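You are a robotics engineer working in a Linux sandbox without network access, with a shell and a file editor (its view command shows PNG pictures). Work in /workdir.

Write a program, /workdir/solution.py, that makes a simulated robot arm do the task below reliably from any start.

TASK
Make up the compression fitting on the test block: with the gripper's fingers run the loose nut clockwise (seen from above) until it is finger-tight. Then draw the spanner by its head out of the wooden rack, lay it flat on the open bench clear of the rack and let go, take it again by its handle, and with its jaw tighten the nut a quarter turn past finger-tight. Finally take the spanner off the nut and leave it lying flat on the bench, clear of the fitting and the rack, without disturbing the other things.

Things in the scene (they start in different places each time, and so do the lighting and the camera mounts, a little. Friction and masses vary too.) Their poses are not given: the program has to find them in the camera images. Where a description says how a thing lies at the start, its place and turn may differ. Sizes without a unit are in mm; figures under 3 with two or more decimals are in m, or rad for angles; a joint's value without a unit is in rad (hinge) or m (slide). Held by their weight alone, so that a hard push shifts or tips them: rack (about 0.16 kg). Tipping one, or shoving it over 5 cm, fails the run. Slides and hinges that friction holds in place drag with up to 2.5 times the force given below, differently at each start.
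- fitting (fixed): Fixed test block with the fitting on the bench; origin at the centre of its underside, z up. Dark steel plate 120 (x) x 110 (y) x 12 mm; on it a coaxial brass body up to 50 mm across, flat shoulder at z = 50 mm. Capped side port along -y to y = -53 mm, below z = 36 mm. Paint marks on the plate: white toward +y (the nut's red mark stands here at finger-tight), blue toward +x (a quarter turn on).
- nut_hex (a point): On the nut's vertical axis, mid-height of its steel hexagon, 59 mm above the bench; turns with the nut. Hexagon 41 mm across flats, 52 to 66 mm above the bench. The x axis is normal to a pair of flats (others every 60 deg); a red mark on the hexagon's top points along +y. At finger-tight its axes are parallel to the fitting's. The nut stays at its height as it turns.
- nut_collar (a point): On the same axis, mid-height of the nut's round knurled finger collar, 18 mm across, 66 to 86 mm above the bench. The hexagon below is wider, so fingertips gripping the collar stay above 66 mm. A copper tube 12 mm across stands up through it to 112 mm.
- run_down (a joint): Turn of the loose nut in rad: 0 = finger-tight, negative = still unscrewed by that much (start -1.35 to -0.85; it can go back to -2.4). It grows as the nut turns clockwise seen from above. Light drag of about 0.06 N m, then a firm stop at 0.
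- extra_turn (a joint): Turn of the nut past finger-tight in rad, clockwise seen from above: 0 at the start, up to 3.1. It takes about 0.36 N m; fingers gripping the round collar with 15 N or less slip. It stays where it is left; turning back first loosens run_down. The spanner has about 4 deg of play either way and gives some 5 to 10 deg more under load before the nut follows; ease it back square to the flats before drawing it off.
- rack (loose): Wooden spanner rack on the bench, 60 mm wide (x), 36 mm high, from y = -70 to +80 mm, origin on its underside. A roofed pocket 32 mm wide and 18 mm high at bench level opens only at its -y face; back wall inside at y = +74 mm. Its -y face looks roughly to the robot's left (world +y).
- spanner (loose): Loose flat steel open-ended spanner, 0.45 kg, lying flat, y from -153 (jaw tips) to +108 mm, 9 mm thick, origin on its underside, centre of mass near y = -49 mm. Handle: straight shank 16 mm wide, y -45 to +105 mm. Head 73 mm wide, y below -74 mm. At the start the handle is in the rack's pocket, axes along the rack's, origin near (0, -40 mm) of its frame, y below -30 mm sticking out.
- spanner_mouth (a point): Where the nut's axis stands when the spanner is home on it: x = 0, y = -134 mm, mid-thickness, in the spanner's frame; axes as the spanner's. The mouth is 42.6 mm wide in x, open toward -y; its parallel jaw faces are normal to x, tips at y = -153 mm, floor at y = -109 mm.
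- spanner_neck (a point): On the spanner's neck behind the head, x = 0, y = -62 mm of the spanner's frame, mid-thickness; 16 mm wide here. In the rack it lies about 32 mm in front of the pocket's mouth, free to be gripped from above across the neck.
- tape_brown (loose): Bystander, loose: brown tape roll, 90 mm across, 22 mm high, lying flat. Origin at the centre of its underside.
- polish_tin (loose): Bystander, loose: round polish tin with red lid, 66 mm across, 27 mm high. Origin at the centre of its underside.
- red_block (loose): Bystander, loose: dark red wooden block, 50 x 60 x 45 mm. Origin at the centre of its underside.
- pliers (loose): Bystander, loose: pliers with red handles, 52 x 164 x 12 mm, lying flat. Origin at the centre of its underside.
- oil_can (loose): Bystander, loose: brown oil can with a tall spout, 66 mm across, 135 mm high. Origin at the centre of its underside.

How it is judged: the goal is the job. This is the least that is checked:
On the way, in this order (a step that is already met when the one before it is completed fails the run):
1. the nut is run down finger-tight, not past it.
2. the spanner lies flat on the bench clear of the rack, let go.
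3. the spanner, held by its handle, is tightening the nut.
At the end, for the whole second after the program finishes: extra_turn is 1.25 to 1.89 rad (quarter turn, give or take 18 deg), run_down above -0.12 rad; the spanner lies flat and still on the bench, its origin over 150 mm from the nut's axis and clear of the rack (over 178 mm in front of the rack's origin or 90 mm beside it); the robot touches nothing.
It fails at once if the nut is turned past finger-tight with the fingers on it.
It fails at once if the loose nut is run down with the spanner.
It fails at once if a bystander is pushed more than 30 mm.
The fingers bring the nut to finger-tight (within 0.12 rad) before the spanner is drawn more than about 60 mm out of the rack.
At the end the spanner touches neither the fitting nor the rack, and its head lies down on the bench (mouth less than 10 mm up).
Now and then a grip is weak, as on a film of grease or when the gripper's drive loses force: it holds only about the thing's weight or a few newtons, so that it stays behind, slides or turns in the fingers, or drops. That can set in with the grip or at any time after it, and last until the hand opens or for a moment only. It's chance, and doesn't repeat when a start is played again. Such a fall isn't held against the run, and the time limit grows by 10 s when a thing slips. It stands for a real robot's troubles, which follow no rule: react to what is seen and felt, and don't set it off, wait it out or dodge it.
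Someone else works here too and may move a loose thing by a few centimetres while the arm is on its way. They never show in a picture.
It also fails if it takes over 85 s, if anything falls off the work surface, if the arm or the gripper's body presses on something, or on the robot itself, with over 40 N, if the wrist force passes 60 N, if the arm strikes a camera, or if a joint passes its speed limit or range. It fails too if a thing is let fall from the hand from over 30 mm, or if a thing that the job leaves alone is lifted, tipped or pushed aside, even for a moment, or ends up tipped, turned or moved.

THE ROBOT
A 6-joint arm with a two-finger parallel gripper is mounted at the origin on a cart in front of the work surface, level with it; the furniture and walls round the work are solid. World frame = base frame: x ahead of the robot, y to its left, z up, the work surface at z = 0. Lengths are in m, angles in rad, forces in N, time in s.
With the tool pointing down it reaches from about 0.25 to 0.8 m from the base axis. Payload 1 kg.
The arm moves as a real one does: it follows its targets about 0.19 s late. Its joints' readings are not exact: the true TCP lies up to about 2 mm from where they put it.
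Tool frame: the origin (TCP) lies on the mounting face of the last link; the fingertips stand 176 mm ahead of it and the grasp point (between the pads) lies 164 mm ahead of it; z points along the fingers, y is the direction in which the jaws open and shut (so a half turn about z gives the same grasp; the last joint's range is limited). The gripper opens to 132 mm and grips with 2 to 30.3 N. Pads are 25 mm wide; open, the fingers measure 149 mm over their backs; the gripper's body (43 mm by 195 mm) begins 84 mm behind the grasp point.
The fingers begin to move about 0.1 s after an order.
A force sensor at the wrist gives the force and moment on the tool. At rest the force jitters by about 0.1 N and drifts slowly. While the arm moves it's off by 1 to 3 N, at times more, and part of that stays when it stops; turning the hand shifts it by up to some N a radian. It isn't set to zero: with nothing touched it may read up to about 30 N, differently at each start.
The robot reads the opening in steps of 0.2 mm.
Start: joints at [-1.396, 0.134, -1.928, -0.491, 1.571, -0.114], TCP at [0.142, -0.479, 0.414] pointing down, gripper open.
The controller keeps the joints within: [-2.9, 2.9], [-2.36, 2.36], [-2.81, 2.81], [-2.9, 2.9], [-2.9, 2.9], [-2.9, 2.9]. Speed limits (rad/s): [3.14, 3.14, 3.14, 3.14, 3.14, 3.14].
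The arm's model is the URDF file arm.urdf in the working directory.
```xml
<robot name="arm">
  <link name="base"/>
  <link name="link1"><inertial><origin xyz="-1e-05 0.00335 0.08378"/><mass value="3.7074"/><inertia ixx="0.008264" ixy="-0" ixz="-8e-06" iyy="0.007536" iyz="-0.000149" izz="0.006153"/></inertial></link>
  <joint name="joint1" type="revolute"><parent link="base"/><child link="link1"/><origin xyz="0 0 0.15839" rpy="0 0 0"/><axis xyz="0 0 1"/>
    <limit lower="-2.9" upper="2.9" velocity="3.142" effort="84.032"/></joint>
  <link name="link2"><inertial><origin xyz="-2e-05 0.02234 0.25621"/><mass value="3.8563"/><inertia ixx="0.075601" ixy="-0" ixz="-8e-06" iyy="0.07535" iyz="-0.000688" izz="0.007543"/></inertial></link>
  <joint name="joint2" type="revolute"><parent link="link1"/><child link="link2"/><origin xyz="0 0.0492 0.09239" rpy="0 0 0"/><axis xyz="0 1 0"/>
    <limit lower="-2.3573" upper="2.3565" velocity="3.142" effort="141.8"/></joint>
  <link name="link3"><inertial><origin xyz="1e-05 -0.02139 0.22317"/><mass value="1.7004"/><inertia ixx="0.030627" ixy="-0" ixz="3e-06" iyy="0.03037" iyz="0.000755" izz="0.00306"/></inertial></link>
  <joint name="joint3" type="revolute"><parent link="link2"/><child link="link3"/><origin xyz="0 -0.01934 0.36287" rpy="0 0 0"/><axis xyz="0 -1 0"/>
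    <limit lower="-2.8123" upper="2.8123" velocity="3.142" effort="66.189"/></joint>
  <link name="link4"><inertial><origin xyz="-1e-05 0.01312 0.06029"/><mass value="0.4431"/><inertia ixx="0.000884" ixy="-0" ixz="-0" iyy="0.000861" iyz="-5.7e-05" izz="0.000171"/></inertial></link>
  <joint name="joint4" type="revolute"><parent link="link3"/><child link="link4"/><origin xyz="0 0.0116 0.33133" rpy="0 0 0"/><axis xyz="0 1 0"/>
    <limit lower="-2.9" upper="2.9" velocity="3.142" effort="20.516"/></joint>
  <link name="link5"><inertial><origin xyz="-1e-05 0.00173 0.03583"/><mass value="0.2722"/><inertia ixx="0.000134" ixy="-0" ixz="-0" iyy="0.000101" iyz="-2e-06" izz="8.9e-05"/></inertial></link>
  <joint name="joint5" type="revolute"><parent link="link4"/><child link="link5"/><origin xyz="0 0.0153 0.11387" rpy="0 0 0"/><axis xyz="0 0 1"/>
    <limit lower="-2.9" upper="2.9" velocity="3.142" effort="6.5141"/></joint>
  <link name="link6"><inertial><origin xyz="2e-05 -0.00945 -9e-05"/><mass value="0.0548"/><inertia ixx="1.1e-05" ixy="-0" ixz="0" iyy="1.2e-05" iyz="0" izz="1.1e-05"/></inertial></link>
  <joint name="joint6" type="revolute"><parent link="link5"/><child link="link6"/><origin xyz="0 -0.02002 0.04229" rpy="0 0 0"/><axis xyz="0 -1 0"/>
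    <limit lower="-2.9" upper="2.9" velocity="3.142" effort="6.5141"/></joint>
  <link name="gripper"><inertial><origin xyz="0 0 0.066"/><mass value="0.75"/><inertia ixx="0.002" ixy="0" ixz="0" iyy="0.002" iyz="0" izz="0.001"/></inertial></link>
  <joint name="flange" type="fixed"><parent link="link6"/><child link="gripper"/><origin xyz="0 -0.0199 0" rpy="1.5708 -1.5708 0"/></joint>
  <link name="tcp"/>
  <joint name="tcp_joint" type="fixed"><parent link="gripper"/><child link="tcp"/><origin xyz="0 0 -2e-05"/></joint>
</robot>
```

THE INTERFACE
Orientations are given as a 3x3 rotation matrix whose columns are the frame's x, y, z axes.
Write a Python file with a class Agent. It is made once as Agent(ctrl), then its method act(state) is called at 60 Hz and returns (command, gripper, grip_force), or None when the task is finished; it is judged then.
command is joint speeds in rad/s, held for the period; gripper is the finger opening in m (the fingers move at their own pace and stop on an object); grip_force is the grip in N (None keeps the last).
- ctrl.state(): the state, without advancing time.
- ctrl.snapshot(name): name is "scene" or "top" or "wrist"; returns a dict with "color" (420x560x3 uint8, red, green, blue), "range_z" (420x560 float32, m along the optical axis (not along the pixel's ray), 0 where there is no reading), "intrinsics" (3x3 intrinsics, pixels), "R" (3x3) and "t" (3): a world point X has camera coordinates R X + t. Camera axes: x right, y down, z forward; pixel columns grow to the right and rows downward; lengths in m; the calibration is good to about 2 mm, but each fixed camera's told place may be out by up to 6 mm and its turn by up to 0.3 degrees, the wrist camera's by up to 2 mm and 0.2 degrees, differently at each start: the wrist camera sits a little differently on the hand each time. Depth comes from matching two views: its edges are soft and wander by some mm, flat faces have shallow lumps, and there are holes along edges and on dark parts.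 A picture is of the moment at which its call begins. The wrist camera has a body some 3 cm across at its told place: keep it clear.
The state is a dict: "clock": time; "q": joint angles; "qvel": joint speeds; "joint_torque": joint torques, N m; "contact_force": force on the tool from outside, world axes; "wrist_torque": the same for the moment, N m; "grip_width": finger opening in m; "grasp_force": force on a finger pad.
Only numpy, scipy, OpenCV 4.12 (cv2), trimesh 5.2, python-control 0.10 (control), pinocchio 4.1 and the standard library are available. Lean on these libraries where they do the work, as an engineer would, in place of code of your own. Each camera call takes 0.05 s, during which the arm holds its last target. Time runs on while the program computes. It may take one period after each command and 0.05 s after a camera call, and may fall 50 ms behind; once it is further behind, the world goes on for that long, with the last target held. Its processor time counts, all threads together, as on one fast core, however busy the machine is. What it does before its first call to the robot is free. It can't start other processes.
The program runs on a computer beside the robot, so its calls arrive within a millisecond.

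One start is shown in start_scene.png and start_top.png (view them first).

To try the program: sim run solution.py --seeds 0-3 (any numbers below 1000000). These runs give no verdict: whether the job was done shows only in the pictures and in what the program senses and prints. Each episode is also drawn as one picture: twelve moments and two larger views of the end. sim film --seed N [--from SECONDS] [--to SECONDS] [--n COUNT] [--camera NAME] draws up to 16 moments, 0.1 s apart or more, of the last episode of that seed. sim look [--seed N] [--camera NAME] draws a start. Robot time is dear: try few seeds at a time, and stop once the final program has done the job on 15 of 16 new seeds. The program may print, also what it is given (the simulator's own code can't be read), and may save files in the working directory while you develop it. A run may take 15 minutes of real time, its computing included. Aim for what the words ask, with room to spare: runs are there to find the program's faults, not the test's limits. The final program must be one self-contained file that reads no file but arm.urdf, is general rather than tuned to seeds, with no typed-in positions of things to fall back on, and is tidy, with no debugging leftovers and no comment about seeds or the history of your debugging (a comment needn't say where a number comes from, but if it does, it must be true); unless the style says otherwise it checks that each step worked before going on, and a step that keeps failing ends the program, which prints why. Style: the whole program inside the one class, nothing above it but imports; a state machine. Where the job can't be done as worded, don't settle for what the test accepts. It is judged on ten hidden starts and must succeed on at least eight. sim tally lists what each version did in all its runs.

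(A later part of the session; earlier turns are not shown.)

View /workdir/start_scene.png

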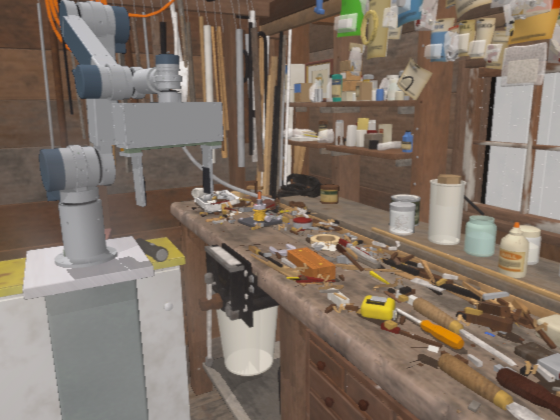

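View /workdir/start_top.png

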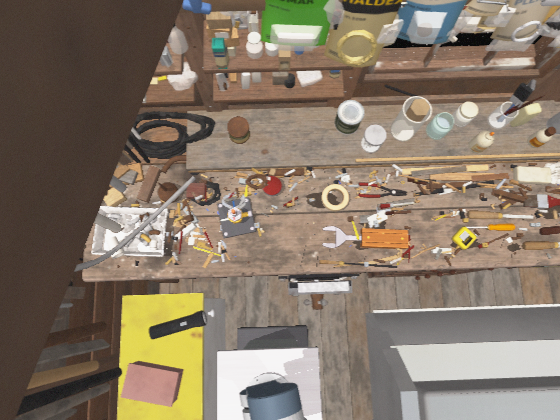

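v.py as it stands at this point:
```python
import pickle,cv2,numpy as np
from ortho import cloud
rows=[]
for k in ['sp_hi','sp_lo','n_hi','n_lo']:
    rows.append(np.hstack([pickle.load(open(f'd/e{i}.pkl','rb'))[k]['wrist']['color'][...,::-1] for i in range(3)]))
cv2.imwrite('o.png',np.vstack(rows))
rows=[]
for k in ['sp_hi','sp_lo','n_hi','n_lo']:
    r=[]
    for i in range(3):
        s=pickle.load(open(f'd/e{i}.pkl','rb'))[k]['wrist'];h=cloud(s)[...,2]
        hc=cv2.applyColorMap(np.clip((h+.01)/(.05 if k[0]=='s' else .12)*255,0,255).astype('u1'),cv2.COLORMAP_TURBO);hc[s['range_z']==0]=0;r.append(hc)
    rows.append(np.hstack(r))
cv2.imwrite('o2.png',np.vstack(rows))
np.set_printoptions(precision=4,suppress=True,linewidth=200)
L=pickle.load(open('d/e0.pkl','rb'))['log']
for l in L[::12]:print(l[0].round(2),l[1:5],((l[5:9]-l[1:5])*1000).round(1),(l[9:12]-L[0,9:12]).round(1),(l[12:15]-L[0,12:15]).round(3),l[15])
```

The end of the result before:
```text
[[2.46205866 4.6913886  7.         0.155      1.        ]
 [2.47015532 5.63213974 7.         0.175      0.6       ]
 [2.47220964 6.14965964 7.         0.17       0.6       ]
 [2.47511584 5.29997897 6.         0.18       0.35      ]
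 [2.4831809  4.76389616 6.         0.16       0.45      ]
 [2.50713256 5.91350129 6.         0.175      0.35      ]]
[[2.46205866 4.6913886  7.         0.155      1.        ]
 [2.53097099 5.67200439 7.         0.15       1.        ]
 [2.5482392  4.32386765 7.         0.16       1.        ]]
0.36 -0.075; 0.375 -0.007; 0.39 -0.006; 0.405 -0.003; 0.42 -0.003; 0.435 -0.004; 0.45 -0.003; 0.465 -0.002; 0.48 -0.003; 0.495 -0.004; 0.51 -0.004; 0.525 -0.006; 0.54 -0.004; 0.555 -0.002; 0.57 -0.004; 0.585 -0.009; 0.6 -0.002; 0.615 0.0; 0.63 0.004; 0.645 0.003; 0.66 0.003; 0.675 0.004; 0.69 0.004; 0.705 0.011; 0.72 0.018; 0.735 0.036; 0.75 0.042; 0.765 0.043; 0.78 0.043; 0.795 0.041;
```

```bash
cd /workdir; cat > solution.py <<'E'
from collections import Counter, deque
from types import SimpleNamespace

import cv2
import numpy as np
import pinocchio as pin
from scipy import ndimage


class Agent:
    """Makes up a compression fitting: finger-tight by hand, then a quarter turn by spanner.

    A state machine. Each state is a generator that yields once per control period and
    returns the name of the next state. A state whose check fails raises RuntimeError; the
    machine then goes to that state's recovery, and stops when it has failed too often.

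    The hand always points down; its pose is (x, y, z of the fingertips, heading of the side
    that carries the camera). Things have 4x4 frames on their top faces, with x toward the
    spanner's jaw, the rack's mouth, the plate's white mark and the nut's red mark.
    """

    # Robot
    RATE = 60
    FINGER_LENGTH = 0.176
    WRIST_RANGE = 2.8
    LAG_PERIODS, LAG_GAIN = 7, 0.155
    FINGER_FORCE, SPANNER_FORCE = 14.0, 30.0
    OPENING = 0.046
    MAX_FAILURES = 4

    # Fitting
    PLATE = np.array([[55, 60], [-55, 60], [-55, -60], [55, -60]]) / 1000
    HEXAGON = 0.041 / np.sqrt(3) * np.array(
        [[np.cos(a), np.sin(a)] for a in np.arange(6) * np.pi / 3])
    PLATE_TOP, HEX_TOP, COLLAR_GRIP, ABOVE_TUBE = 0.012, 0.066, 0.071, 0.135
    QUARTER_TURN = np.pi / 2

    # Rack and spanner
    RACK = np.array([[70, 30], [-80, 30], [-80, -30], [70, -30]]) / 1000
    RACK_TOP, RACK_MOUTH = 0.036, 0.070
    SPANNER_SIDE = np.array([[109, 21.3], [147, 21.3], [152, 23.5], [153, 25.5], [150, 29],
                             [140, 33.5], [128, 36.2], [118, 36], [109, 33.6], [100, 28.8],
                             [88, 19.3], [75, 8], [-108, 8]]) / 1000
    SPANNER = np.vstack([SPANNER_SIDE, SPANNER_SIDE[::-1] * [1, -1]])
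    THICKNESS, MOUTH, NECK, BALANCE, HANDLE, BUTT = 0.009, 0.134, 0.060, 0.049, 0.022, -0.108
    STAND_OFF = 0.040     # drawn back this far, the jaws pass outside the hexagon's corners
    SAFE_RADIUS = 0.180   # with the handle's grip this far from the nut, no heading hits it

    # Map of the space within the arm's reach
    CELL = 0.004
    MAP_ORIGIN = np.array([0.2, -0.8])
    MAP_SHAPE = (175, 400)

    RECOVERY = {"survey": "survey", "measure_fitting": "measure_fitting",
                "run_down": "check_nut", "check_nut": "check_nut", "find_rack": "find_rack",
                "find_spanner": "find_spanner", "draw": "let_go", "lay_down": "let_go",
                "take_handle": "let_go", "pick_up_stray": "let_go", "engage": "back_off",
                "tighten": "back_off", "disengage": "back_off", "back_off": "let_go",
                "let_go": "let_go", "retire": "retire"}

    def __init__(self, ctrl):
        self.model = pin.buildModelFromUrdf("arm.urdf")
        self.data = self.model.createData()
        self.tcp = self.model.getFrameId("tcp")
        self.spanner_edge = self.edge_points(self.SPANNER, 0.002)
        self.hexagon_edge = self.edge_points(self.HEXAGON, 0.001)
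        self.plate_edge = self.edge_points(self.PLATE, 0.004)
        self.rack_edge = self.edge_points(self.RACK, 0.004)

        self.ctrl = ctrl
        self.state = ctrl.state()
        self.q_wanted = self.state["q"].copy()
        self.q_sent = self.q_wanted.copy()
        self.q_expected = self.q_wanted.copy()
        self.q_history = deque([self.q_wanted] * self.LAG_PERIODS, self.LAG_PERIODS)
        self.q_trim = np.zeros(6)
        self.trimming = True
        self.forces = deque([self.state["contact_force"]], 3)
        self.target = self.hand()
        self.opening, self.grip_force = 0.132, self.FINGER_FORCE

        self.camera_error = np.zeros(2)   # told minus true place, in the hand's frame
        self.bench = 0.0                  # the bench's height as the wrist camera has it
        self.touch_offset = 0.0           # fingertip height on a surface, less its seen height
        self.relief = np.zeros(self.MAP_SHAPE, np.float32)
        self.nut_xy = self.nut = self.plate = self.rack = self.spanner = None
        self.in_hand = None               # the held spanner's frame in the hand's frame
        self.turn = None                  # the nut's clockwise turn from finger-tight
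        self.nut_checked = False
        self.laid_down = False
        self.machine = self.run()

    def act(self, state):
        self.state = state
        self.forces.append(state["contact_force"])
        try:
            next(self.machine)
        except StopIteration:
            return None
        return self.joint_speeds(), self.opening, self.grip_force

    # ------------------------------------------------------------------ state machine

    def run(self):
        name, failures = "survey", Counter()
        while name != "done":
            try:
                name = yield from getattr(self, name)()
            except RuntimeError as fault:
                failures[name] += 1
                print(f"{self.state['clock']:.1f} s, {name}: {fault}")
                if failures[name] >= self.MAX_FAILURES:
                    print(f"Stopping: {name} keeps failing.")
                    return
                self.trimming = True
                name = self.RECOVERY[name]
        print(f"Done: the nut is {np.degrees(self.turn):.0f} deg past finger-tight.")

    def survey(self):
        """Find the fitting and the rack roughly, from the overhead camera."""
        yield
        view = self.picture("top")
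        cells = self.cell_centres()

        def layer(image, height):
            return self.sample(view, image, np.dstack([cells, np.full(self.MAP_SHAPE, height)]))

        heights = np.clip(view.xyz[..., 2], -0.05, 0.2)
        hsv = cv2.cvtColor(view.color, cv2.COLOR_RGB2HSV)
        radius = np.hypot(*np.mgrid[-14:15, -14:15]) * self.CELL

        def share(mask, kernel):
            return cv2.filter2D(np.float32(mask), -1, np.float32(kernel / kernel.sum()))

        level = layer(heights, self.PLATE_TOP)
        post = np.abs(layer(heights, self.HEX_TOP) - 0.085) < 0.04
        steel = (layer(hsv, self.PLATE_TOP)[..., 1] < 60) & (np.abs(level - 0.013) < 0.017)
        fitting = share(post, radius < 0.018) * share(steel, np.abs(radius - 0.044) < 0.01)
        wood = self.is_orange(layer(hsv, self.RACK_TOP))
        wood &= np.abs(layer(heights, self.RACK_TOP) - self.RACK_TOP) < 0.016
        rack = share(wood, np.ones((15, 37)))
        if fitting.max() < 0.25 or rack.max() < 0.4:
            raise RuntimeError("the overhead camera does not show the fitting and the rack")
        self.nut_xy = cells.reshape(-1, 2)[fitting.argmax()]
        self.rack = self.frame(*cells.reshape(-1, 2)[rack.argmax()], self.RACK_TOP, np.pi / 2)
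        relief = np.nan_to_num(layer(heights, 0.02), nan=-0.05)
        relief -= np.median(relief[np.abs(relief) < 0.012])
        self.relief = cv2.medianBlur(np.float32(relief), 3)
        return "measure_fitting"

    def measure_fitting(self):
        """See the nut from two headings: that fixes its axis and the camera's place."""
        self.opening = self.OPENING
        rows, seen = [], []
        for heading in (0.0, np.pi / 2):
            view = yield from self.view_nut(heading)
            nut = self.locate_nut(view)
            self.nut_xy = nut[:2, 3]
            rows.append(np.hstack([np.eye(2), view.hand[:2, :2]]))
            seen.append(nut[:2, 3])
        solution = np.linalg.solve(np.vstack(rows), np.hstack(seen))
        if np.linalg.norm(solution[2:]) > 0.006:
            raise RuntimeError("the two views of the nut disagree")
        self.bench = nut[2, 3] - self.HEX_TOP
        self.plate = self.locate_plate(view, nut)
        self.map_bench(view)
        self.camera_error += solution[2:]
        nut[:2, 3] = self.plate[:2, 3] = solution[:2]
        self.note_nut(nut)
        self.nut_checked = True
        return "run_down"

    def run_down(self):
        """Turn the collar to the stop, with a grip light enough to slip there."""
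        heading = np.pi / 2
        self.opening = self.OPENING
        yield from self.move([*self.nut_xy, self.ABOVE_TUBE, heading], settle=False)
        yield from self.move([*self.nut_xy, self.COLLAR_GRIP, heading], speed=0.12)
        self.trimming = False
        self.nut_checked = False
        yield from self.close(self.FINGER_FORCE, 0.018)
        yield from self.move([*self.nut_xy, self.COLLAR_GRIP, heading + self.turn - 0.15],
                             turn_speed=0.9)
        return "check_nut"

    def check_nut(self):
        """Read the nut's turn off its red mark and decide what is left to do."""
        yield from self.open()
        heading = np.pi / 2 if self.turn > 1 else self.engage_heading()
        view = yield from self.view_nut(heading)
        self.note_nut(self.locate_nut(view))
        self.map_bench(view)
        before, self.nut_checked = self.nut_checked, True
        if self.turn < -0.06:
            self.count("finger", f"the nut is still {-self.turn:.2f} rad loose")
            return "run_down"
        if self.spanner is None:
            return "find_rack"
        return "retire" if self.is_tight() else "find_spanner"

    def count(self, *a):
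        print(a)

    def find_rack(self):
        """Measure the rack from close by; the spanner should stick out of its mouth."""
        yield from self.travel(self.pose_over(self.rack, 0.085, 0.17))
        view = self.picture()
        self.map_bench(view)
        self.rack = self.locate_rack(view, 0.4)
        if self.rack is None:
            raise RuntimeError("the rack is not where the overhead camera saw it")
        self.spanner = self.rack @ self.frame(0.040, 0, self.THICKNESS - self.RACK_TOP, 0)
        return "find_spanner"

    def find_spanner(self):
        """Look at how the spanner lies and choose what to do with it."""
        yield from self.open()
        for height, spread in ((0.10, 0.5), (0.22, np.pi)):
            yield from self.travel(self.pose_over(self.spanner, 0.055, height))
            view = self.picture()
            found = self.locate_spanner(view, self.spanner, spread, height + 0.03)
            if found is not None:
                break
        else:
            view = self.picture("top")
            raise RuntimeError("the spanner is not in sight")
        self.spanner = found
        self.map_bench(view)
        rack = self.locate_rack(view, 0.3)
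        if rack is not None:
            self.rack = rack
        if self.depth_in_rack(found) > -0.004:
            return "draw"
        flat = self.tilt(found) < 0.04 and found[2, 3] - self.bench < self.THICKNESS + 0.004
        clear = flat and self.parking_margin(*found[:2, 3]) > 0.003
        self.laid_down |= clear
        if not flat or not self.laid_down or (self.is_tight() and not clear):
            return "pick_up_stray"
        if not self.nut_checked:
            return "check_nut"
        return "retire" if self.is_tight() else "take_handle"

    def draw(self):
        """Grip behind the head and slide the handle out, steering round the fitting."""
        yield from self.grasp(self.NECK)
        way = self.plan_exit()
        height = self.spanner[2, 3] + 0.003
        yield from self.move(self.target + [0, 0, 0.003, 0], settle=False)
        for pose in way:
            yield from self.move(self.hand_for(self.frame(*pose[:2], height, pose[2])),
                                 speed=0.09, turn_speed=0.4, limit=9)
            self.check_hold()
        return "lay_down"

    def lay_down(self):
        """Carry the spanner to a free place, lower it on to the bench and let go."""
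        x, y, heading = self.plan_parking()
        goal = self.frame(x, y, self.bench + self.THICKNESS, heading)
        yield from self.carry(goal)
        return "let_go"

    def take_handle(self):
        """Grip the handle and lift the spanner to the nut's level."""
        yield from self.grasp(self.HANDLE)
        yield from self.move(self.target + [0, 0, 0.012, 0])
        self.check_hold()
        return "engage"

    def pick_up_stray(self):
        """Fetch the spanner from wherever it has fallen or been pushed."""
        yield from self.grasp(self.HANDLE)
        return "back_off"

    def engage(self):
        """Slide the jaw on to a pair of flats."""
        heading = self.engage_heading()
        gate = self.SAFE_RADIUS - (self.MOUTH - self.HANDLE)
        yield from self.rise(self.on_nut(heading, gate))
        yield from self.orbit(self.on_nut(heading, gate))
        self.check_hold()
        yield from self.move(self.hand_for(self.on_nut(heading, 0.036), self.MOUTH))
        self.check_hold()
        self.nut_checked = False
        yield from self.move(self.hand_for(self.on_nut(heading, 0.0), self.MOUTH),
                             speed=0.025, limit=8)
        self.check_hold()
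        return "tighten"

    def tighten(self):
        """Swing the handle round the nut until the hexagon is seen to be a quarter turn on."""
        self.trimming = False
        for lost_motion in (0.17, None, None):
            heading = self.yaw(self.hand_frame() @ self.in_hand)
            swing = self.QUARTER_TURN - self.turn + (lost_motion or 0.02)
            yield from self.swing(-swing, 0.55)
            view = self.check_hold(0.2)
            self.read_hexagon(view, 0.1)
            if self.turn > self.QUARTER_TURN - 0.08:
                return "disengage"
        raise RuntimeError("the nut does not follow the spanner")

    def disengage(self):
        """Ease back square to the flats and draw the jaw off."""
        for _ in range(3):
            view = self.check_hold(0.2)
            skew = self.read_hexagon(view, 0.05)
            if abs(skew) < 0.025:
                break
            yield from self.swing(skew, 0.25)
        yield from self.withdraw()
        return "lay_down"

    def back_off(self):
        """After a fault near the nut, get clear with whatever is still in the hand."""
        if not self.is_holding():
            return "let_go"
        yield from self.withdraw()
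        return "lay_down"

    def let_go(self):
        """Open the hand, but only with the spanner down on the bench."""
        if self.is_holding():
            self.spanner = self.hand_frame() @ self.in_hand
            floor = self.bench + self.touch_offset + 0.0015
            yield from self.move([*self.target[:2], floor + 0.005, self.target[3]],
                                 speed=0.10, settle=False, limit=15)
            yield from self.feel_down(floor, 8)
        yield from self.open()
        return "find_spanner"

    def retire(self):
        """Hold still, clear of everything."""
        if self.target[2] < 0.09:
            yield from self.move([*self.target[:2], 0.10, self.target[3]])
        return "done"

    # ------------------------------------------------------------------ handling

    def is_tight(self):
        return self.turn > self.QUARTER_TURN - 0.2

    def is_holding(self):
        return self.in_hand is not None and self.state["grip_width"] > 0.008

    def note_nut(self, nut):
        self.nut, self.nut_xy = nut, nut[:2, 3].copy()
        self.turn = self.wrap(self.yaw(self.plate) - self.yaw(nut))

    def view_nut(self, heading):
        """A picture from almost straight above the nut."""
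        stand = self.frame(*self.nut_xy, 0, heading) @ [-0.060, 0.010, 0, 1]
        yield from self.travel([*stand[:2], self.ABOVE_TUBE, heading])
        return self.picture()

    def open(self):
        self.in_hand = None
        self.opening = self.OPENING
        for _ in range(self.RATE):
            if self.state["grip_width"] > self.OPENING - 0.004:
                self.trimming = True
                return
            yield
        raise RuntimeError("the fingers do not open")

    def close(self, force, width):
        self.opening, self.grip_force = 0.0, force
        widths = deque([np.inf], 6)
        for period in range(self.RATE):
            yield
            widths.append(self.state["grip_width"])
            if period > 14 and np.ptp(widths) < 0.0003:
                break
        if abs(widths[-1] - width) > 0.004:
            raise RuntimeError(f"the fingers closed to {widths[-1] * 1000:.0f} mm")

    def grasp(self, along):
        """Close on the shank at this distance from its origin, looking again on the way."""
        for clearance in (0.035, 0.006):
            for _ in range(3):
                top = (self.spanner @ [along, 0, 0, 1])[2] + self.touch_offset
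                yield from self.move(self.pose_over(self.spanner, along, top + clearance))
                found = self.locate_spanner(self.picture(), self.spanner, 0.4, 0.09)
                if found is None:
                    raise RuntimeError("the spanner has gone from under the hand")
                moved = np.linalg.norm((found - self.spanner) @ [along, 0, 0, 1])
                self.spanner = found
                if moved < 0.003:
                    break
            else:
                raise RuntimeError("the spanner does not lie still")
        underside = (self.spanner @ [along, 0, 0, 1])[2] - self.THICKNESS
        pose = self.pose_over(self.spanner, along, underside + self.touch_offset + 0.005)
        yield from self.move(pose, settle=False)
        if underside - self.bench < 0.003:
            touched = yield from self.feel_down(underside - 0.006, 3)
            if not touched or abs(self.hand()[2] - underside) > 0.0055:
                raise RuntimeError("the fingertips did not meet the bench")
            self.touch_offset = self.hand()[2] - underside
        pose[2] = underside + self.touch_offset + 0.001
        yield from self.move(pose, limit=60)
        self.trimming = False
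        yield from self.close(self.SPANNER_FORCE, 0.016)
        self.trimming = True
        self.in_hand = np.linalg.inv(self.hand_frame()) @ self.spanner
        self.in_hand = self.frame(-along, 0, self.in_hand[2, 3], 0)
        self.check_hold(0.06, 0.3)

    def check_hold(self, skew=0.05, droop=0.05):
        """Measure the spanner in the hand; a fault if it has slid, turned or gone."""
        view = self.picture()
        expected = view.hand @ self.in_hand
        found = self.locate_spanner(view, expected, 0.25, 0.06) if self.is_holding() else None
        if found is None:
            self.spanner = expected
            raise RuntimeError("the spanner is not seen in the hand")
        self.spanner = found
        before, self.in_hand = self.in_hand, np.linalg.inv(view.hand) @ found
        slid = abs(self.in_hand[0, 3] - before[0, 3])
        if slid > 0.006 or abs(self.yaw(self.in_hand)) > skew or self.tilt(found) > droop:
            raise RuntimeError(f"the spanner has slipped: {slid * 1000:.0f} mm along, "
                               f"{np.degrees(self.tilt(found)):.0f} deg off level")
        return view

    def read_hexagon(self, view, lag):
        """Update the nut's turn from the corner showing in the jaw; returns its skew there."""
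        heading = self.yaw(self.spanner)
        guess = self.frame(*self.nut[:3, 3], heading + lag)
        nut, support = self.fit_outline(view, guess, self.hexagon_edge, 0.005, 0.002, True)
        if support < 0.1:
            raise RuntimeError("the nut is not seen in the jaw")
        skew = self.wrap(self.yaw(nut) - heading)
        self.turn = self.wrap(self.flats_zero - self.yaw(nut))
        return skew

    def engage_heading(self):
        """A heading square to the flats, with the handle along the bench toward the rack."""
        options = self.yaw(self.nut) + np.arange(6) * np.pi / 3
        options = sorted(self.wrap(options), key=lambda a: abs(self.wrap(a - np.radians(95))))
        room = self.clearance_map(self.relief > 0.035)
        shank = np.outer(np.linspace(-0.31, -0.1, 30), [1, 0])
        for heading in options[:2]:
            if self.lookup(room, self.place(*self.nut_xy, heading, shank)).min() > 0.015:
                return heading
        return options[0]

    def on_nut(self, heading, stand_off):
        """The spanner's frame at the hexagon's level, this far short of home."""
        return (self.frame(*self.nut_xy, self.nut[2, 3] - 0.002, heading)
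                @ self.frame(-self.MOUTH - stand_off, 0, 0, 0))

    def hand_for(self, spanner, along=0.0):
        """The hand pose that takes the held spanner to a frame, exactly at one point of it."""
        heading = self.reachable(self.yaw(spanner) - self.yaw(self.in_hand), spanner[:2, 3])
        point = np.array([along, 0, 0, 1])
        offset = self.frame(0, 0, 0, heading) @ self.in_hand @ point
        return np.r_[(spanner @ point - offset)[:3], heading]

    def pose_over(self, thing, along, height):
        xy = (thing @ [along, 0, 0, 1])[:2]
        return np.r_[xy, height, self.reachable(self.yaw(thing), xy)]

    def swing(self, angle, turn_speed):
        """Turn the hand about the nut's axis."""
        start = self.target.copy()

        def path(u):
            xy = self.place(*self.nut_xy, angle * u, start[:2] - self.nut_xy)
            return np.r_[xy, start[2], start[3] + angle * u]

        yield from self.follow(path, 0.35 + abs(angle) / turn_speed, 25)

    def withdraw(self):
        """Draw the spanner straight back until its jaws are clear of the nut."""
        self.trimming = True
        held = self.hand_frame() @ self.in_hand
        gap = np.linalg.norm(held[:2, 3] - self.nut_xy) - self.MOUTH
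        if gap < self.STAND_OFF - 0.005:
            step = held[:2, 0] * (gap - self.STAND_OFF)
            yield from self.move(self.target + [*step, 0, 0], speed=0.05, limit=12)
            self.check_hold(0.1, 0.5)

    def rise(self, level):
        height = self.hand_for(level, self.MOUTH)[2]
        yield from self.move([*self.target[:2], height, self.target[3]], speed=0.12,
                             settle=False)

    def polar(self, pose):
        """A hand pose as radius and bearing about the nut, height and heading off the axis."""
        to_nut = self.nut_xy - pose[:2]
        bearing = pose[3] + self.wrap(np.arctan2(to_nut[1], to_nut[0]) - pose[3])
        return np.array([np.linalg.norm(to_nut), bearing, pose[2], pose[3] - bearing])

    def orbit(self, spanner):
        """Take the spanner to a frame on a path that keeps its distance from the nut."""
        start, end = self.polar(self.target), self.polar(self.hand_for(spanner, self.MOUTH))
        legs = [(start, end, 1)]
        safe = self.SAFE_RADIUS - self.HANDLE - self.in_hand[0, 3]
        if start[0] < safe - 0.01:
            gate = np.array([safe, end[1], start[2], start[3]])
            legs = [(start, gate, 3), (gate, end, 1)]
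        for a, b, power in legs:
            def path(u):
                radius, bearing, z, offset = a + (b - a) * [u ** power, u, u, u]
                return np.r_[self.place(*self.nut_xy, bearing, np.array([-radius, 0])),
                             z, bearing + offset]

            length = np.hypot(b[0] - a[0], max(a[0], b[0]) * (b[1] - a[1]))
            angle = abs(path(1)[3] - path(0)[3])
            yield from self.follow(path, self.duration(length, angle, 0.18, 0.9), 12,
                                   settle=b is end)

    def carry(self, goal):
        """Bring the spanner over its goal: skimming the bench if the way is free."""
        held = self.hand_frame() @ self.in_hand
        start = np.r_[held[:2, 3], self.yaw(held)]
        step = np.r_[goal[:2, 3] - start[:2], self.wrap(self.yaw(goal) - start[2])]
        way = start + np.linspace(0, 1, 12)[:, None] * step
        room = self.room_for(self.clearance_map(self.obstacles()), way)
        goal = goal.copy()
        if held[2, 3] < 0.03 and room.min() > min(room[0], 0.008) - 0.003:
            goal[2, 3] = held[2, 3]
            yield from self.move(self.hand_for(goal), speed=0.1, turn_speed=0.5, limit=9)
        else:
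            goal[2, 3] = self.nut[2, 3] - 0.002
            yield from self.rise(goal)
            yield from self.orbit(goal)

    # ------------------------------------------------------------------ planning

    def cell_centres(self):
        return self.MAP_ORIGIN + self.CELL * np.dstack(np.indices(self.MAP_SHAPE))

    def map_bench(self, view):
        """Enter what a wrist picture shows below the fingertips in the height map."""
        xyz = view.xyz[::2, ::2].reshape(-1, 3)
        xyz = xyz[(xyz[:, 2] < view.hand[2, 3] - 0.01) & (xyz[:, 2] > -0.02)]
        cells = np.round((xyz[:, :2] - self.MAP_ORIGIN) / self.CELL).astype(int)
        inside = ((cells >= 0) & (cells < self.MAP_SHAPE)).all(1)
        seen = np.full(self.MAP_SHAPE, -1, np.float32)
        np.maximum.at(seen, tuple(cells[inside].T), xyz[inside, 2] - self.bench)
        self.relief = np.where(seen > -1, seen, self.relief)

    def covers(self, frame, outline, xy, margin=0.0):
        """Which points lie within the outline's bounding box."""
        local = (xy - frame[:2, 3]) @ frame[:2, :2]
        return ((local > outline.min(0) - margin) & (local < outline.max(0) + margin)).all(-1)

    def obstacles(self):
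        cells = self.cell_centres()
        raised = ndimage.binary_opening(self.relief > 0.016, np.ones((2, 2)))
        return (raised | self.covers(self.plate, self.PLATE, cells)
                | self.covers(self.rack, self.RACK, cells))

    def clearance_map(self, blocked):
        return (ndimage.distance_transform_edt(~blocked) - 0.5) * self.CELL

    def lookup(self, grid, xy):
        cells = np.moveaxis((xy - self.MAP_ORIGIN) / self.CELL, -1, 0)
        return ndimage.map_coordinates(grid, cells, order=1)

    def room_for(self, clearance, poses, beyond=-1.0):
        """The least clearance along the spanner's outline, for each pose (x, y, heading)."""
        outline = self.spanner_edge[0][::5]
        outline = outline[outline[:, 0] > beyond]
        return self.lookup(clearance, self.place(*poses.T[:, :, None], outline)).min(1)

    def depth_in_rack(self, spanner):
        """How far the handle's end is behind the rack's mouth; negative when it is out."""
        butt = np.linalg.inv(self.rack) @ spanner @ [self.BUTT, 0, 0, 1]
        return self.RACK_MOUTH - butt[0] if abs(butt[1]) < 0.02 else -1.0

    def parking_margin(self, x, y):
        """By how much the spanner's origin is clear of the rack and the fitting."""
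        xy = np.stack([x, y], -1)
        ahead, aside = ((xy - self.rack[:2, 3]) @ self.rack[:2, :2]).T
        return np.minimum(np.maximum(ahead - 0.178, np.abs(aside) - 0.090),
                          np.linalg.norm(xy - self.nut_xy, axis=-1) - 0.150)

    def plan_exit(self):
        """Spanner poses out of the pocket: straight first, then swung as little as needed."""
        def pose(depth, angle):
            butt = self.rack @ [self.RACK_MOUTH - depth, 0, 0, 1]
            heading = self.yaw(self.rack) + angle
            return np.r_[self.place(*butt[:2], heading, np.array([-self.BUTT, 0])), heading]

        clearance = self.clearance_map(self.obstacles())
        depth = self.depth_in_rack(self.spanner)
        start = min(depth, 0.055)

        def merit(angle):
            way = np.array([pose(start + u * (-0.012 - start), u * angle)
                            for u in np.linspace(0.4, 1, 7)])
            return min(self.room_for(clearance, way, self.NECK).min(), 0.018) - 0.01 * abs(angle)

        angle = max(np.radians(np.arange(-24, 25, 2)), key=merit)
        return [pose(start, 0.0)] * int(depth > start) + [pose(-0.012, angle)]

    def plan_parking(self):
        """The roomiest pose on the open bench that is clear of the rack and the fitting."""
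        off_bench = ndimage.binary_opening(self.relief < -0.015, np.ones((4, 4)))
        clearance = self.clearance_map(self.obstacles() | off_bench)
        xy = self.cell_centres()[::2, ::2].reshape(-1, 2)
        near = np.linalg.norm(xy - (self.nut_xy + self.rack[:2, 3]) / 2, axis=1) < 0.16
        xy = xy[near & (self.parking_margin(*xy.T) > 0.008) & (self.lookup(clearance, xy) > 0.035)]
        headings = self.yaw(self.rack) + np.radians(np.arange(-60, 36, 5))
        poses = np.c_[np.repeat(xy, len(headings), 0), np.tile(headings, len(xy))]
        grips = self.place(*poses.T, np.array([self.HANDLE, 0]))
        wrist = poses[:, 2] - np.arctan2(grips[:, 1], grips[:, 0])
        poses = poses[(np.linalg.norm(grips - self.nut_xy, axis=1) > self.SAFE_RADIUS - 0.01)
                      & (np.abs(wrist) < self.WRIST_RANGE - 0.15)]
        if not len(poses):
            raise RuntimeError("there is no free place to lay the spanner")
        room = self.room_for(clearance, poses)
        merit = (np.minimum(room, 0.03) + 0.5 * np.minimum(self.parking_margin(*poses.T[:2]), 0.025)
                 - 0.02 * np.linalg.norm(poses[:, :2] - self.spanner[:2, 3], axis=1)
                 - 0.005 * np.abs(poses[:, 2] - self.yaw(self.rack)))
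        best = np.argmax(np.where(room > 0.003, merit, -1))
        if room[best] <= 0.003:
            raise RuntimeError("there is no free place to lay the spanner")
        return poses[best]

    # ------------------------------------------------------------------ vision

    def picture(self, camera="wrist"):
        """A snapshot with the world point of every pixel (NaN where there is none)."""
        hand = self.hand_frame()
        shot = self.ctrl.snapshot(camera)
        rotation, intrinsics = shot["R"], shot["intrinsics"]
        eye = -rotation.T @ shot["t"]
        if camera == "wrist":
            eye[:2] -= hand[:2, :2] @ self.camera_error
        depth = shot["range_z"]
        depth = np.where(depth > 0, depth, cv2.medianBlur(depth, 3))
        depth[depth == 0] = np.nan
        rows, columns = np.indices(depth.shape, np.float32)
        rays = np.dstack([columns * depth, rows * depth, depth])
        xyz = cv2.transform(rays, np.c_[rotation.T @ np.linalg.inv(intrinsics), eye])
        return SimpleNamespace(color=shot["color"], xyz=xyz, eye=eye, hand=hand,
                               projection=intrinsics @ rotation)

    @staticmethod
    def sample(view, image, points):
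        """The image's values where a 2-D array of world points shows in the view."""
        pixels = (points - view.eye) @ view.projection.T
        pixels = np.float32(pixels[..., :2] / pixels[..., 2:])
        outside = (np.nan if image.dtype == np.float32 else 0,) * 3
        return cv2.remap(image, pixels, None, cv2.INTER_LINEAR, borderValue=outside)

    @staticmethod
    def is_orange(hsv):
        return (hsv[..., 0] > 4) & (hsv[..., 0] < 24) & (hsv[..., 1] > 110)

    @staticmethod
    def edge_points(outline, spacing):
        """Points along a counter-clockwise outline, off its corners, and outward normals."""
        points, normals = [], []
        for a, b in zip(outline, np.roll(outline, -1, 0)):
            length = np.linalg.norm(b - a)
            if length > 0.006:
                distances = np.arange(0.0025, length - 0.002, spacing)
                points += [a + (b - a) * d / length for d in distances]
                normals += [[(b - a)[1] / length, (a - b)[0] / length]] * len(distances)
        return np.array(points), np.array(normals)

    def fit_outline(self, view, frame, edge, step, reach, turn_only=False):
        """Fit a top face's outline to where the depth falls away by `step`.

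        Returns the refined frame and the share of the outline that supports it.
        """
        points, normals = edge
        offsets = np.linspace(-reach, reach, 33)
        across = points[:, None] + offsets[:, None] * normals[:, None]
        lever = points[:, 0] * normals[:, 1] - points[:, 1] * normals[:, 0]
        jacobian = np.c_[normals * (not turn_only), lever]
        for scale in (reach, reach / 2, 0.0006, 0.0005):
            eye = (np.linalg.inv(frame) @ [*view.eye, 1])[:2]
            wall_seen = np.sum((eye - points) * normals, 1) > 0
            level = np.repeat(-step * wall_seen[:, None], len(offsets), 1)
            probes = np.dstack([across, level]) @ frame[:3, :3].T + frame[:3, 3]
            height = (self.sample(view, view.xyz, probes) - frame[:3, 3]) @ frame[:3, 2]
            below = ~(height > -step)
            first = below.argmax(1)
            usable = ((first > 0) & (np.abs(height[:, 0]) < 0.0025) & (height[:, -1] < -step))
            if usable.sum() < 8:
                return frame, 0.0
            error = offsets[first[usable]] - (offsets[1] - offsets[0]) / 2
            weight = 1 / np.sqrt(1 + (error / scale) ** 2)
            dx, dy, turn = np.linalg.lstsq(jacobian[usable] * weight[:, None], error * weight,
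                                           rcond=1e-4)[0]
            frame = frame @ self.frame(dx, dy, 0, turn)
        return frame, np.sum(np.abs(error) < 0.0012) / len(points)

    def match_shape(self, xy, hit, outline, centre, radius, headings):
        """Best planar pose of an outline over points that are (hit) or are not the thing.

        Returns x, y, heading and a score that is 1 for a perfect match in full view.
        """
        cell = 0.002
        middle = (outline.min(0) + outline.max(0)) / 2
        half = int((np.linalg.norm(outline - middle, axis=1).max() + 0.008) / cell)
        size = 2 * (int(radius / cell) + half) + 1
        corner = centre - cell * (size // 2)
        cells = np.round((xy - corner) / cell).astype(int)
        inside = ((cells >= 0) & (cells < size)).all(1)
        evidence = np.zeros((size, size), np.float32)
        evidence[cells[inside, 1], cells[inside, 0]] = np.where(hit[inside], 1, -1)
        best = (-np.inf,)
        for heading in headings:
            corners = self.place(0, 0, heading, outline - middle) / cell + half
            shape = np.zeros((2 * half + 1,) * 2, np.uint8)
            cv2.fillPoly(shape, [np.int32(corners * 16)], 1, shift=4)
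            border = cv2.dilate(shape, np.ones((7, 7), np.uint8)) - shape
            template = np.float32(0.5 * shape / shape.sum() - 0.5 * border / border.sum())
            _, score, _, at = cv2.minMaxLoc(cv2.matchTemplate(evidence, template, cv2.TM_CCORR))
            if score > best[0]:
                origin = self.place(*(corner + cell * (np.array(at) + half)), heading, -middle)
                best = (score, *origin, heading)
        return (*best[1:], best[0])

    def locate_nut(self, view):
        """The hexagon's frame: axis from the tube, turn from the red mark, then its edges."""
        xyz = view.xyz.reshape(-1, 3)
        xyz = xyz[np.linalg.norm(xyz[:, :2] - self.nut_xy, axis=1) < 0.035]
        tube = xyz[np.abs(xyz[:, 2] - 0.110) < 0.008]
        if len(tube) < 100:
            raise RuntimeError("the fitting's tube is not in sight")
        axis = np.median(tube[:, :2], 0)
        ring = np.abs(np.linalg.norm(xyz[:, :2] - axis, axis=1) - 0.015) < 0.003
        top = np.median(xyz[ring, 2])
        angles = np.radians(np.arange(360))
        spoke = np.outer(np.linspace(0.012, 0.020, 12), [1, 0])
        probes = np.dstack([self.place(*axis, angles[:, None], spoke), np.full((360, 12), top)])
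        red, green, _ = np.moveaxis(np.float32(self.sample(view, view.color, probes)), -1, 0)
        on_face = np.abs(self.sample(view, view.xyz, probes)[..., 2] - top) < 0.002
        redness = np.mean(on_face * np.clip((red - green) / (red + 10) - 0.15, 0, 1), 1)
        redness = ndimage.gaussian_filter1d(redness, 4, mode="wrap")
        if redness.max() < 0.06:
            raise RuntimeError("the nut's red mark is not in sight")
        guess = self.frame(*axis, top, angles[redness.argmax()])
        nut, support = self.fit_outline(view, guess, self.hexagon_edge, 0.005, 0.003)
        if support < 0.5:
            raise RuntimeError("the hexagon's outline does not fit the picture")
        return nut

    def locate_plate(self, view, nut):
        """The plate's frame, from its paint marks, side port and outline."""
        angles = np.radians(np.arange(360))[:, None]

        def around(image, points, height):
            xy = self.place(*nut[:2, 3], angles, points)
            probes = np.dstack([xy, np.full(xy.shape[:2], self.bench + height)])
            return np.float32(self.sample(view, image, probes))

        def rise(points, height):
            return around(view.xyz, points, height)[..., 2] - self.bench

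        spoke = np.outer(np.linspace(0.034, 0.050, 10), [1, 0])
        points, normals = self.plate_edge
        paint = around(view.color, spoke[:, ::-1] * -1, self.PLATE_TOP)
        white, left, right = (around(view.color, spoke + [0, side], self.PLATE_TOP).min(2)
                              for side in (0, 0.006, -0.006))
        score = (np.mean(paint[..., 2] > 1.5 * paint[..., 0] + 5, 1)
                 + np.mean(white > 1.4 * np.maximum(left, right) + 5, 1)
                 + np.mean(np.abs(rise(-spoke, 0.032) - 0.032) < 0.008, 1)
                 + 2 * np.mean((rise(points - 0.003 * normals, self.PLATE_TOP) > 0.008)
                               & (rise(points + 0.003 * normals, self.PLATE_TOP) < 0.008), 1))
        score = ndimage.gaussian_filter1d(score, 1.5, mode="wrap")
        guess = self.frame(*nut[:2, 3], self.bench + self.PLATE_TOP, angles[score.argmax(), 0])
        plate, support = self.fit_outline(view, guess, self.plate_edge, 0.006, 0.005)
        if score.max() < 1.5 or support < 0.2:
            raise RuntimeError("the plate's marks and outline are not clear")
        return plate

    def locate_rack(self, view, spread):
        """The rack's frame, or None if too little of it is in the picture."""
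        xyz = view.xyz[::2, ::2].reshape(-1, 3)
        hsv = cv2.cvtColor(view.color, cv2.COLOR_RGB2HSV)[::2, ::2].reshape(-1, 3)
        top = self.bench + self.RACK_TOP
        seen = xyz[:, 2] < top + 0.004
        hit = self.is_orange(hsv) & (xyz[:, 2] > top - 0.004)
        headings = self.yaw(self.rack) + np.arange(-spread, spread, 0.06)
        x, y, heading, score = self.match_shape(xyz[seen, :2], hit[seen], self.RACK,
                                                self.rack[:2, 3], 0.06, headings)
        if score < 0.25:
            return None
        rack, support = self.fit_outline(view, self.frame(x, y, top, heading), self.rack_edge,
                                         0.006, 0.006)
        return rack if support > 0.2 else None

    def locate_spanner(self, view, guess, spread, radius):
        """The spanner's frame, lying or held, level or not; None if it is not seen."""
        xyz = view.xyz[::2, ::2].reshape(-1, 3)
        saturation = cv2.cvtColor(view.color, cv2.COLOR_RGB2HSV)[::2, ::2, 1].ravel()
        height = xyz[:, 2] - self.bench
        local = (xyz - view.hand[:3, 3]) @ view.hand[:3, :3]
        fingers = ((np.abs(local[:, 0]) < 0.022) & (local[:, 2] > -0.003)
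                   & (np.abs(local[:, 1]) > self.state["grip_width"] / 2 - 0.002))
        seen = ((height > -0.02) & (height < 0.085) & ~fingers
                & (np.linalg.norm(xyz[:, :2] - self.nut_xy, axis=1) > 0.022))
        floor = np.where(self.covers(self.plate, self.PLATE, xyz[:, :2], 0.002), 0.017, 0.005)
        if self.in_hand is not None:
            floor = np.maximum(floor, guess[2, 3] - self.bench - 0.03)
        hit = (saturation < 60) & (height > floor)
        xyz, hit = xyz[seen], hit[seen]
        head = np.c_[np.maximum(self.SPANNER[:, 0], 0.035), self.SPANNER[:, 1]]
        headings = self.yaw(guess) + np.arange(-spread, spread, 0.07)
        x, y, heading, score = self.match_shape(xyz[:, :2], hit, head,
                                                (guess @ [0.094, 0, 0, 1])[:2], radius, headings)
        if score < 0.3:
            return None

        flat = self.frame(x, y, 0, heading)
        local = (xyz[hit] - flat[:3, 3]) @ flat[:3, :3]
        half_width = np.interp(local[:, 0], [-0.1, 0.078, 0.109], [0.005, 0.005, 0.030], 0, 0)
        local = local[np.abs(local[:, 1]) < half_width]
        if len(local) < 100:
            return None
        design = np.c_[local[:, :2], np.ones(len(local))]
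        weight = np.ones(len(local))
        for scale in (0.004, 0.002, 0.001, 0.0006, 0.0006):
            plane = np.linalg.lstsq(design * weight[:, None], local[:, 2] * weight, rcond=None)[0]
            weight = 1 / (1 + ((design @ plane - local[:, 2]) / scale) ** 2)
        frame = flat @ self.frame(0, 0, plane[2], 0)
        frame[:3, :3] = frame[:3, :3] @ pin.rpy.rpyToMatrix(np.arctan(plane[1]),
                                                           -np.arctan(plane[0]), 0)
        frame = frame @ self.frame(0.094 * (np.hypot(1, plane[0]) - 1), 0, 0, 0)
        frame, support = self.fit_outline(view, frame, self.spanner_edge, 0.0045, 0.004)
        return frame if support > 0.15 else None

    # ------------------------------------------------------------------ motion

    def hand(self):
        """The hand's measured pose."""
        pin.framesForwardKinematics(self.model, self.data, self.state["q"])
        tcp = self.data.oMf[self.tcp]
        tips = tcp.translation + self.FINGER_LENGTH * tcp.rotation[:, 2]
        return np.r_[tips, self.reachable(self.yaw(tcp.rotation), tips[:2])]

    def hand_frame(self):
        return self.frame(*self.hand())

    def reachable(self, heading, xy):
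        """The same heading, counted from the middle of the last joint's range."""
        bearing = np.arctan2(xy[1], xy[0])
        return bearing + self.wrap(heading - bearing)

    def joint_speeds(self):
        """Inverse kinematics of the target, plus a slow trim for the joints' sag and drag."""
        rotation = pin.rpy.rpyToMatrix(np.pi, 0, self.target[3])
        position = self.target[:3] + [0, 0, self.FINGER_LENGTH]
        q = self.q_wanted
        for _ in range(2):
            jacobian = pin.computeFrameJacobian(self.model, self.data, q, self.tcp,
                                                pin.LOCAL_WORLD_ALIGNED)
            tcp = pin.updateFramePlacement(self.model, self.data, self.tcp)
            error = np.r_[position - tcp.translation, pin.log3(rotation @ tcp.rotation.T)]
            q = q + np.linalg.solve(jacobian, error)
        self.q_wanted = np.clip(q, self.model.lowerPositionLimit + 0.03,
                                self.model.upperPositionLimit - 0.03)
        self.q_expected += self.LAG_GAIN * (self.q_history[0] - self.q_expected)
        self.q_history.append(self.q_wanted)
        if self.trimming and np.abs(self.q_wanted - self.q_expected).max() < 0.04:
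            error = np.clip(self.q_expected - self.state["q"], -0.003, 0.003)
            self.q_trim = np.clip(self.q_trim + 0.04 * error, -0.008, 0.008)
        speeds = np.clip((self.q_wanted + self.q_trim - self.q_sent) * self.RATE, -2.7, 2.7)
        self.q_sent = self.q_sent + speeds / self.RATE
        return speeds

    def force(self):
        return np.mean(self.forces, 0)

    @staticmethod
    def duration(length, angle, speed, turn_speed):
        return max(length / speed, angle / turn_speed, np.sqrt(3.5 * length),
                   np.sqrt(0.7 * angle), 0.2)

    def follow(self, path, duration, limit, settle=True):
        """Run along path(0..1) with minimum jerk, stopping at a knock or a dropped spanner."""
        calm = self.force()
        periods = int(duration * self.RATE)
        for period in range(1, periods + 1 + (45 if settle else 0)):
            u = min(period / periods, 1.0)
            self.target = path(u ** 3 * (10 - 15 * u + 6 * u * u))
            yield
            push = np.linalg.norm(self.force() - calm)
            dropped = self.in_hand is not None and not self.is_holding()
            if push > limit or dropped:
                if dropped:
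                    self.spanner, self.in_hand = self.hand_frame() @ self.in_hand, None
                yield from self.halt()
                raise RuntimeError("the spanner has dropped" if dropped
                                   else f"the hand met {push:.0f} N")
            if period > periods + 12 and np.abs(self.state["qvel"]).max() < 0.012:
                return

    def halt(self):
        """Come back to where the hand is now and rest there."""
        self.target = self.hand()
        for _ in range(24):
            yield

    def move(self, goal, speed=0.3, turn_speed=1.3, limit=15, settle=True):
        start, step = self.target.copy(), np.asarray(goal) - self.target
        duration = self.duration(np.linalg.norm(step[:3]), abs(step[3]), speed, turn_speed)
        yield from self.follow(lambda u: start + u * step, duration, limit, settle)

    def travel(self, goal):
        """Move the empty hand, passing over the tube unless the step is a short one."""
        if np.linalg.norm(self.target[:2] - goal[:2]) < 0.05 < self.gap_to_nut(self.target) - 0.03:
            yield from self.move([*self.target[:2], max(self.target[2], 0.045), self.target[3]],
                                 settle=False)
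        elif self.target[2] < self.ABOVE_TUBE - 0.001 and self.gap_to_nut(self.target) < 0.1:
            yield from self.move([*self.target[:2], self.ABOVE_TUBE, self.target[3]], settle=False)
        elif self.target[2] < 0.09:
            yield from self.move([*self.target[:2], 0.10, self.target[3]], settle=False)
        yield from self.move(goal)

    def gap_to_nut(self, pose):
        return np.linalg.norm(pose[:2] - self.nut_xy)

    def feel_down(self, floor, threshold):
        """Creep down until the hand is pushed back; False if it reaches the floor freely."""
        for _ in range(10):
            yield
        calm = self.force()[2]
        self.trimming = False
        for _ in range(int((self.target[2] - floor) / 0.008 * self.RATE) + 15):
            self.target = np.r_[self.target[:2], max(floor, self.target[2] - 0.008 / self.RATE),
                                self.target[3]]
            yield
            if self.force()[2] - calm > threshold:
                self.target[2] = self.hand()[2]
                return True
        return False

    # ------------------------------------------------------------------ geometry

    @staticmethod
    def frame(x, y, z, heading):
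        c, s = np.cos(heading), np.sin(heading)
        return np.array([[c, -s, 0, x], [s, c, 0, y], [0, 0, 1, z], [0, 0, 0, 1]])

    @staticmethod
    def place(x, y, heading, points):
        """Planar points of a thing at (x, y, heading), in the world; the arguments broadcast."""
        c, s = np.cos(heading), np.sin(heading)
        u, v = points[..., 0], points[..., 1]
        return np.stack([x + c * u - s * v, y + s * u + c * v], -1)

    @staticmethod
    def yaw(frame):
        return np.arctan2(frame[1, 0], frame[0, 0])

    @staticmethod
    def tilt(frame):
        return np.arccos(min(frame[2, 2], 1.0))

    @staticmethod
    def wrap(angle):
        return (angle + np.pi) % (2 * np.pi) - np.pi
E
sed -i 's/^        self.nut_checked = False\n        yield from self.move(self.hand_for(self.on_nut(heading, 0.0)//' solution.py
python3 - <<'E'
s=open('/workdir/solution.py').read()
s=s.replace("""        heading = self.engage_heading()
        gate =""","""        heading = self.engage_heading()
        self.flats_zero = heading + self.turn
        gate =""")
open('/workdir/solution.py','w').write(s)
E
cat > off.py <<'E'
import pickle,numpy as np,time,cv2
from solution import Agent
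np.set_printoptions(precision=2,suppress=True,linewidth=200)
class C:
    def state(s):return s.st
    def snapshot(s,n):return s.shot
def pr(T):
    return None if T is None else np.r_[T[:3,3]*1000,np.degrees([Agent.yaw(T),np.arcsin(T[2,0]),np.arcsin(T[2,1])])]
if __name__=='__main__':
  for i in range(3):
    e=pickle.load(open(f'd/e{i}.pkl','rb'));c=C();c.st=e['n_hi']['st'];a=Agent(c)
    c.shot=e['top'];t=time.time();list(a.survey());print(a.nut_xy*1000,pr(a.rack),time.time()-t)
    def view(k):
        a.state=e[k]['st'];c.shot=e[k]['wrist'];return a.picture()
    for k in('n_hi','n_lo','n_at'):
        t=time.time();v=view(k)
        try:
            n=a.locate_nut(v);a.bench=n[2,3]-.066;a.plate=a.locate_plate(v,n);print(k,pr(n),pr(a.plate),time.time()-t);a.note_nut(n);a.map_bench(v)
        except RuntimeError as x:print(k,x)
    for k in('sp_hi','sp_lo'):
        t=time.time();v=view(k);r=a.locate_rack(v,.4)
        if r is not None:a.rack=r
        a.spanner=a.locate_spanner(v,a.rack@a.frame(.04,0,-.027,0),.5,.13);print(k,pr(r),pr(a.spanner),time.time()-t);a.map_bench(v)
    t=time.time();print(a.plan_exit(),a.plan_parking(),np.degrees(a.engage_heading()),time.time()-t)
E
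python3 off.py
```

```text
[568.  60.] [ 492. -420.   36.   90.    0.    0.] 0.02845287322998047
n_hi [560.51  62.3   65.16 129.3    0.     0.  ] [561.18  62.16  11.16  63.15   0.     0.  ] 0.018262624740600586
n_lo [560.39  62.07  65.19 127.85   0.     0.  ] [561.31  62.81  11.19  63.09   0.     0.  ] 0.016256332397460938
n_at [560.86  61.96  65.15 130.19   0.     0.  ] [561.4   62.42  11.15  63.14   0.     0.  ] 0.016632080078125
sp_hi [ 491.94 -418.86   35.15   84.92    0.      0.  ] [ 496.04 -380.83    8.42   84.55   -0.38   -0.07] 0.035970211029052734
sp_lo [ 492.2  -419.53   35.15   85.16    0.      0.  ] [ 496.13 -380.62    8.55   84.46   -0.27   -0.12] 0.03373980522155762
[array([ 0.5 , -0.3 ,  1.49]), array([ 0.51, -0.23,  1.49])] [ 0.5  -0.21  1.49] 70.19120985762149 0.04070448875427246
[580. 100.] [ 476. -436.   36.   90.    0.    0.] 0.02393960952758789
n_hi [ 579.03   95.37   66.49 -172.23    0.      0.  ] [579.8   94.94  12.49 118.61   0.     0.  ] 0.015970230102539062
n_lo [ 578.95   95.17   66.32 -172.72    0.      0.  ] [579.88  95.5   12.32 118.54   0.     0.  ] 0.01595139503479004
n_at [ 579.35   95.24   66.29 -172.91    0.      0.  ] [580.71  95.35  12.29 118.58   0.     0.  ] 0.016376972198486328
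sp_hi [ 482.6  -439.41   36.29   89.52    0.      0.  ] [ 482.96 -397.35    9.53   89.86   -0.09   -0.  ] 0.03379487991333008
sp_lo [ 482.72 -439.69   36.29   89.16    0.      0.  ] [ 483.43 -396.67    9.81   89.78   -0.34    0.22] 0.03419947624206543
[array([ 0.48, -0.32,  1.56]), array([ 0.49, -0.25,  1.56])] [ 0.48 -0.22  1.56] 67.09253158674497 0.0616452693939209
[520.  60.] [ 476. -420.   36.   90.    0.    0.] 0.02274179458618164
n_hi [520.41  68.21  66.57 166.79   0.     0.  ] [520.59  67.59  12.57 101.49   0.     0.  ] 0.015747785568237305
n_lo [520.41  68.03  66.51 167.75   0.     0.  ] [520.67  68.78  12.51 101.44   0.     0.  ] 0.016251087188720703
n_at [520.8   68.19  66.55 167.94   0.     0.  ] [521.09  67.78  12.55 101.55   0.     0.  ] 0.015860319137573242
sp_hi [ 478.14 -411.71   36.55   86.41    0.      0.  ] [ 479.33 -370.15    9.95   86.84   -0.31   -0.07] 0.035143136978149414
sp_lo [ 478.68 -412.04   36.55   86.47    0.      0.  ] [ 479.72 -369.64    9.99   86.75   -0.3    -0.02] 0.03488564491271973
[array([ 0.49, -0.29,  1.51]), array([ 0.49, -0.22,  1.51])] [ 0.48 -0.2   1.51] 107.94331674954609 0.03964996337890625
```

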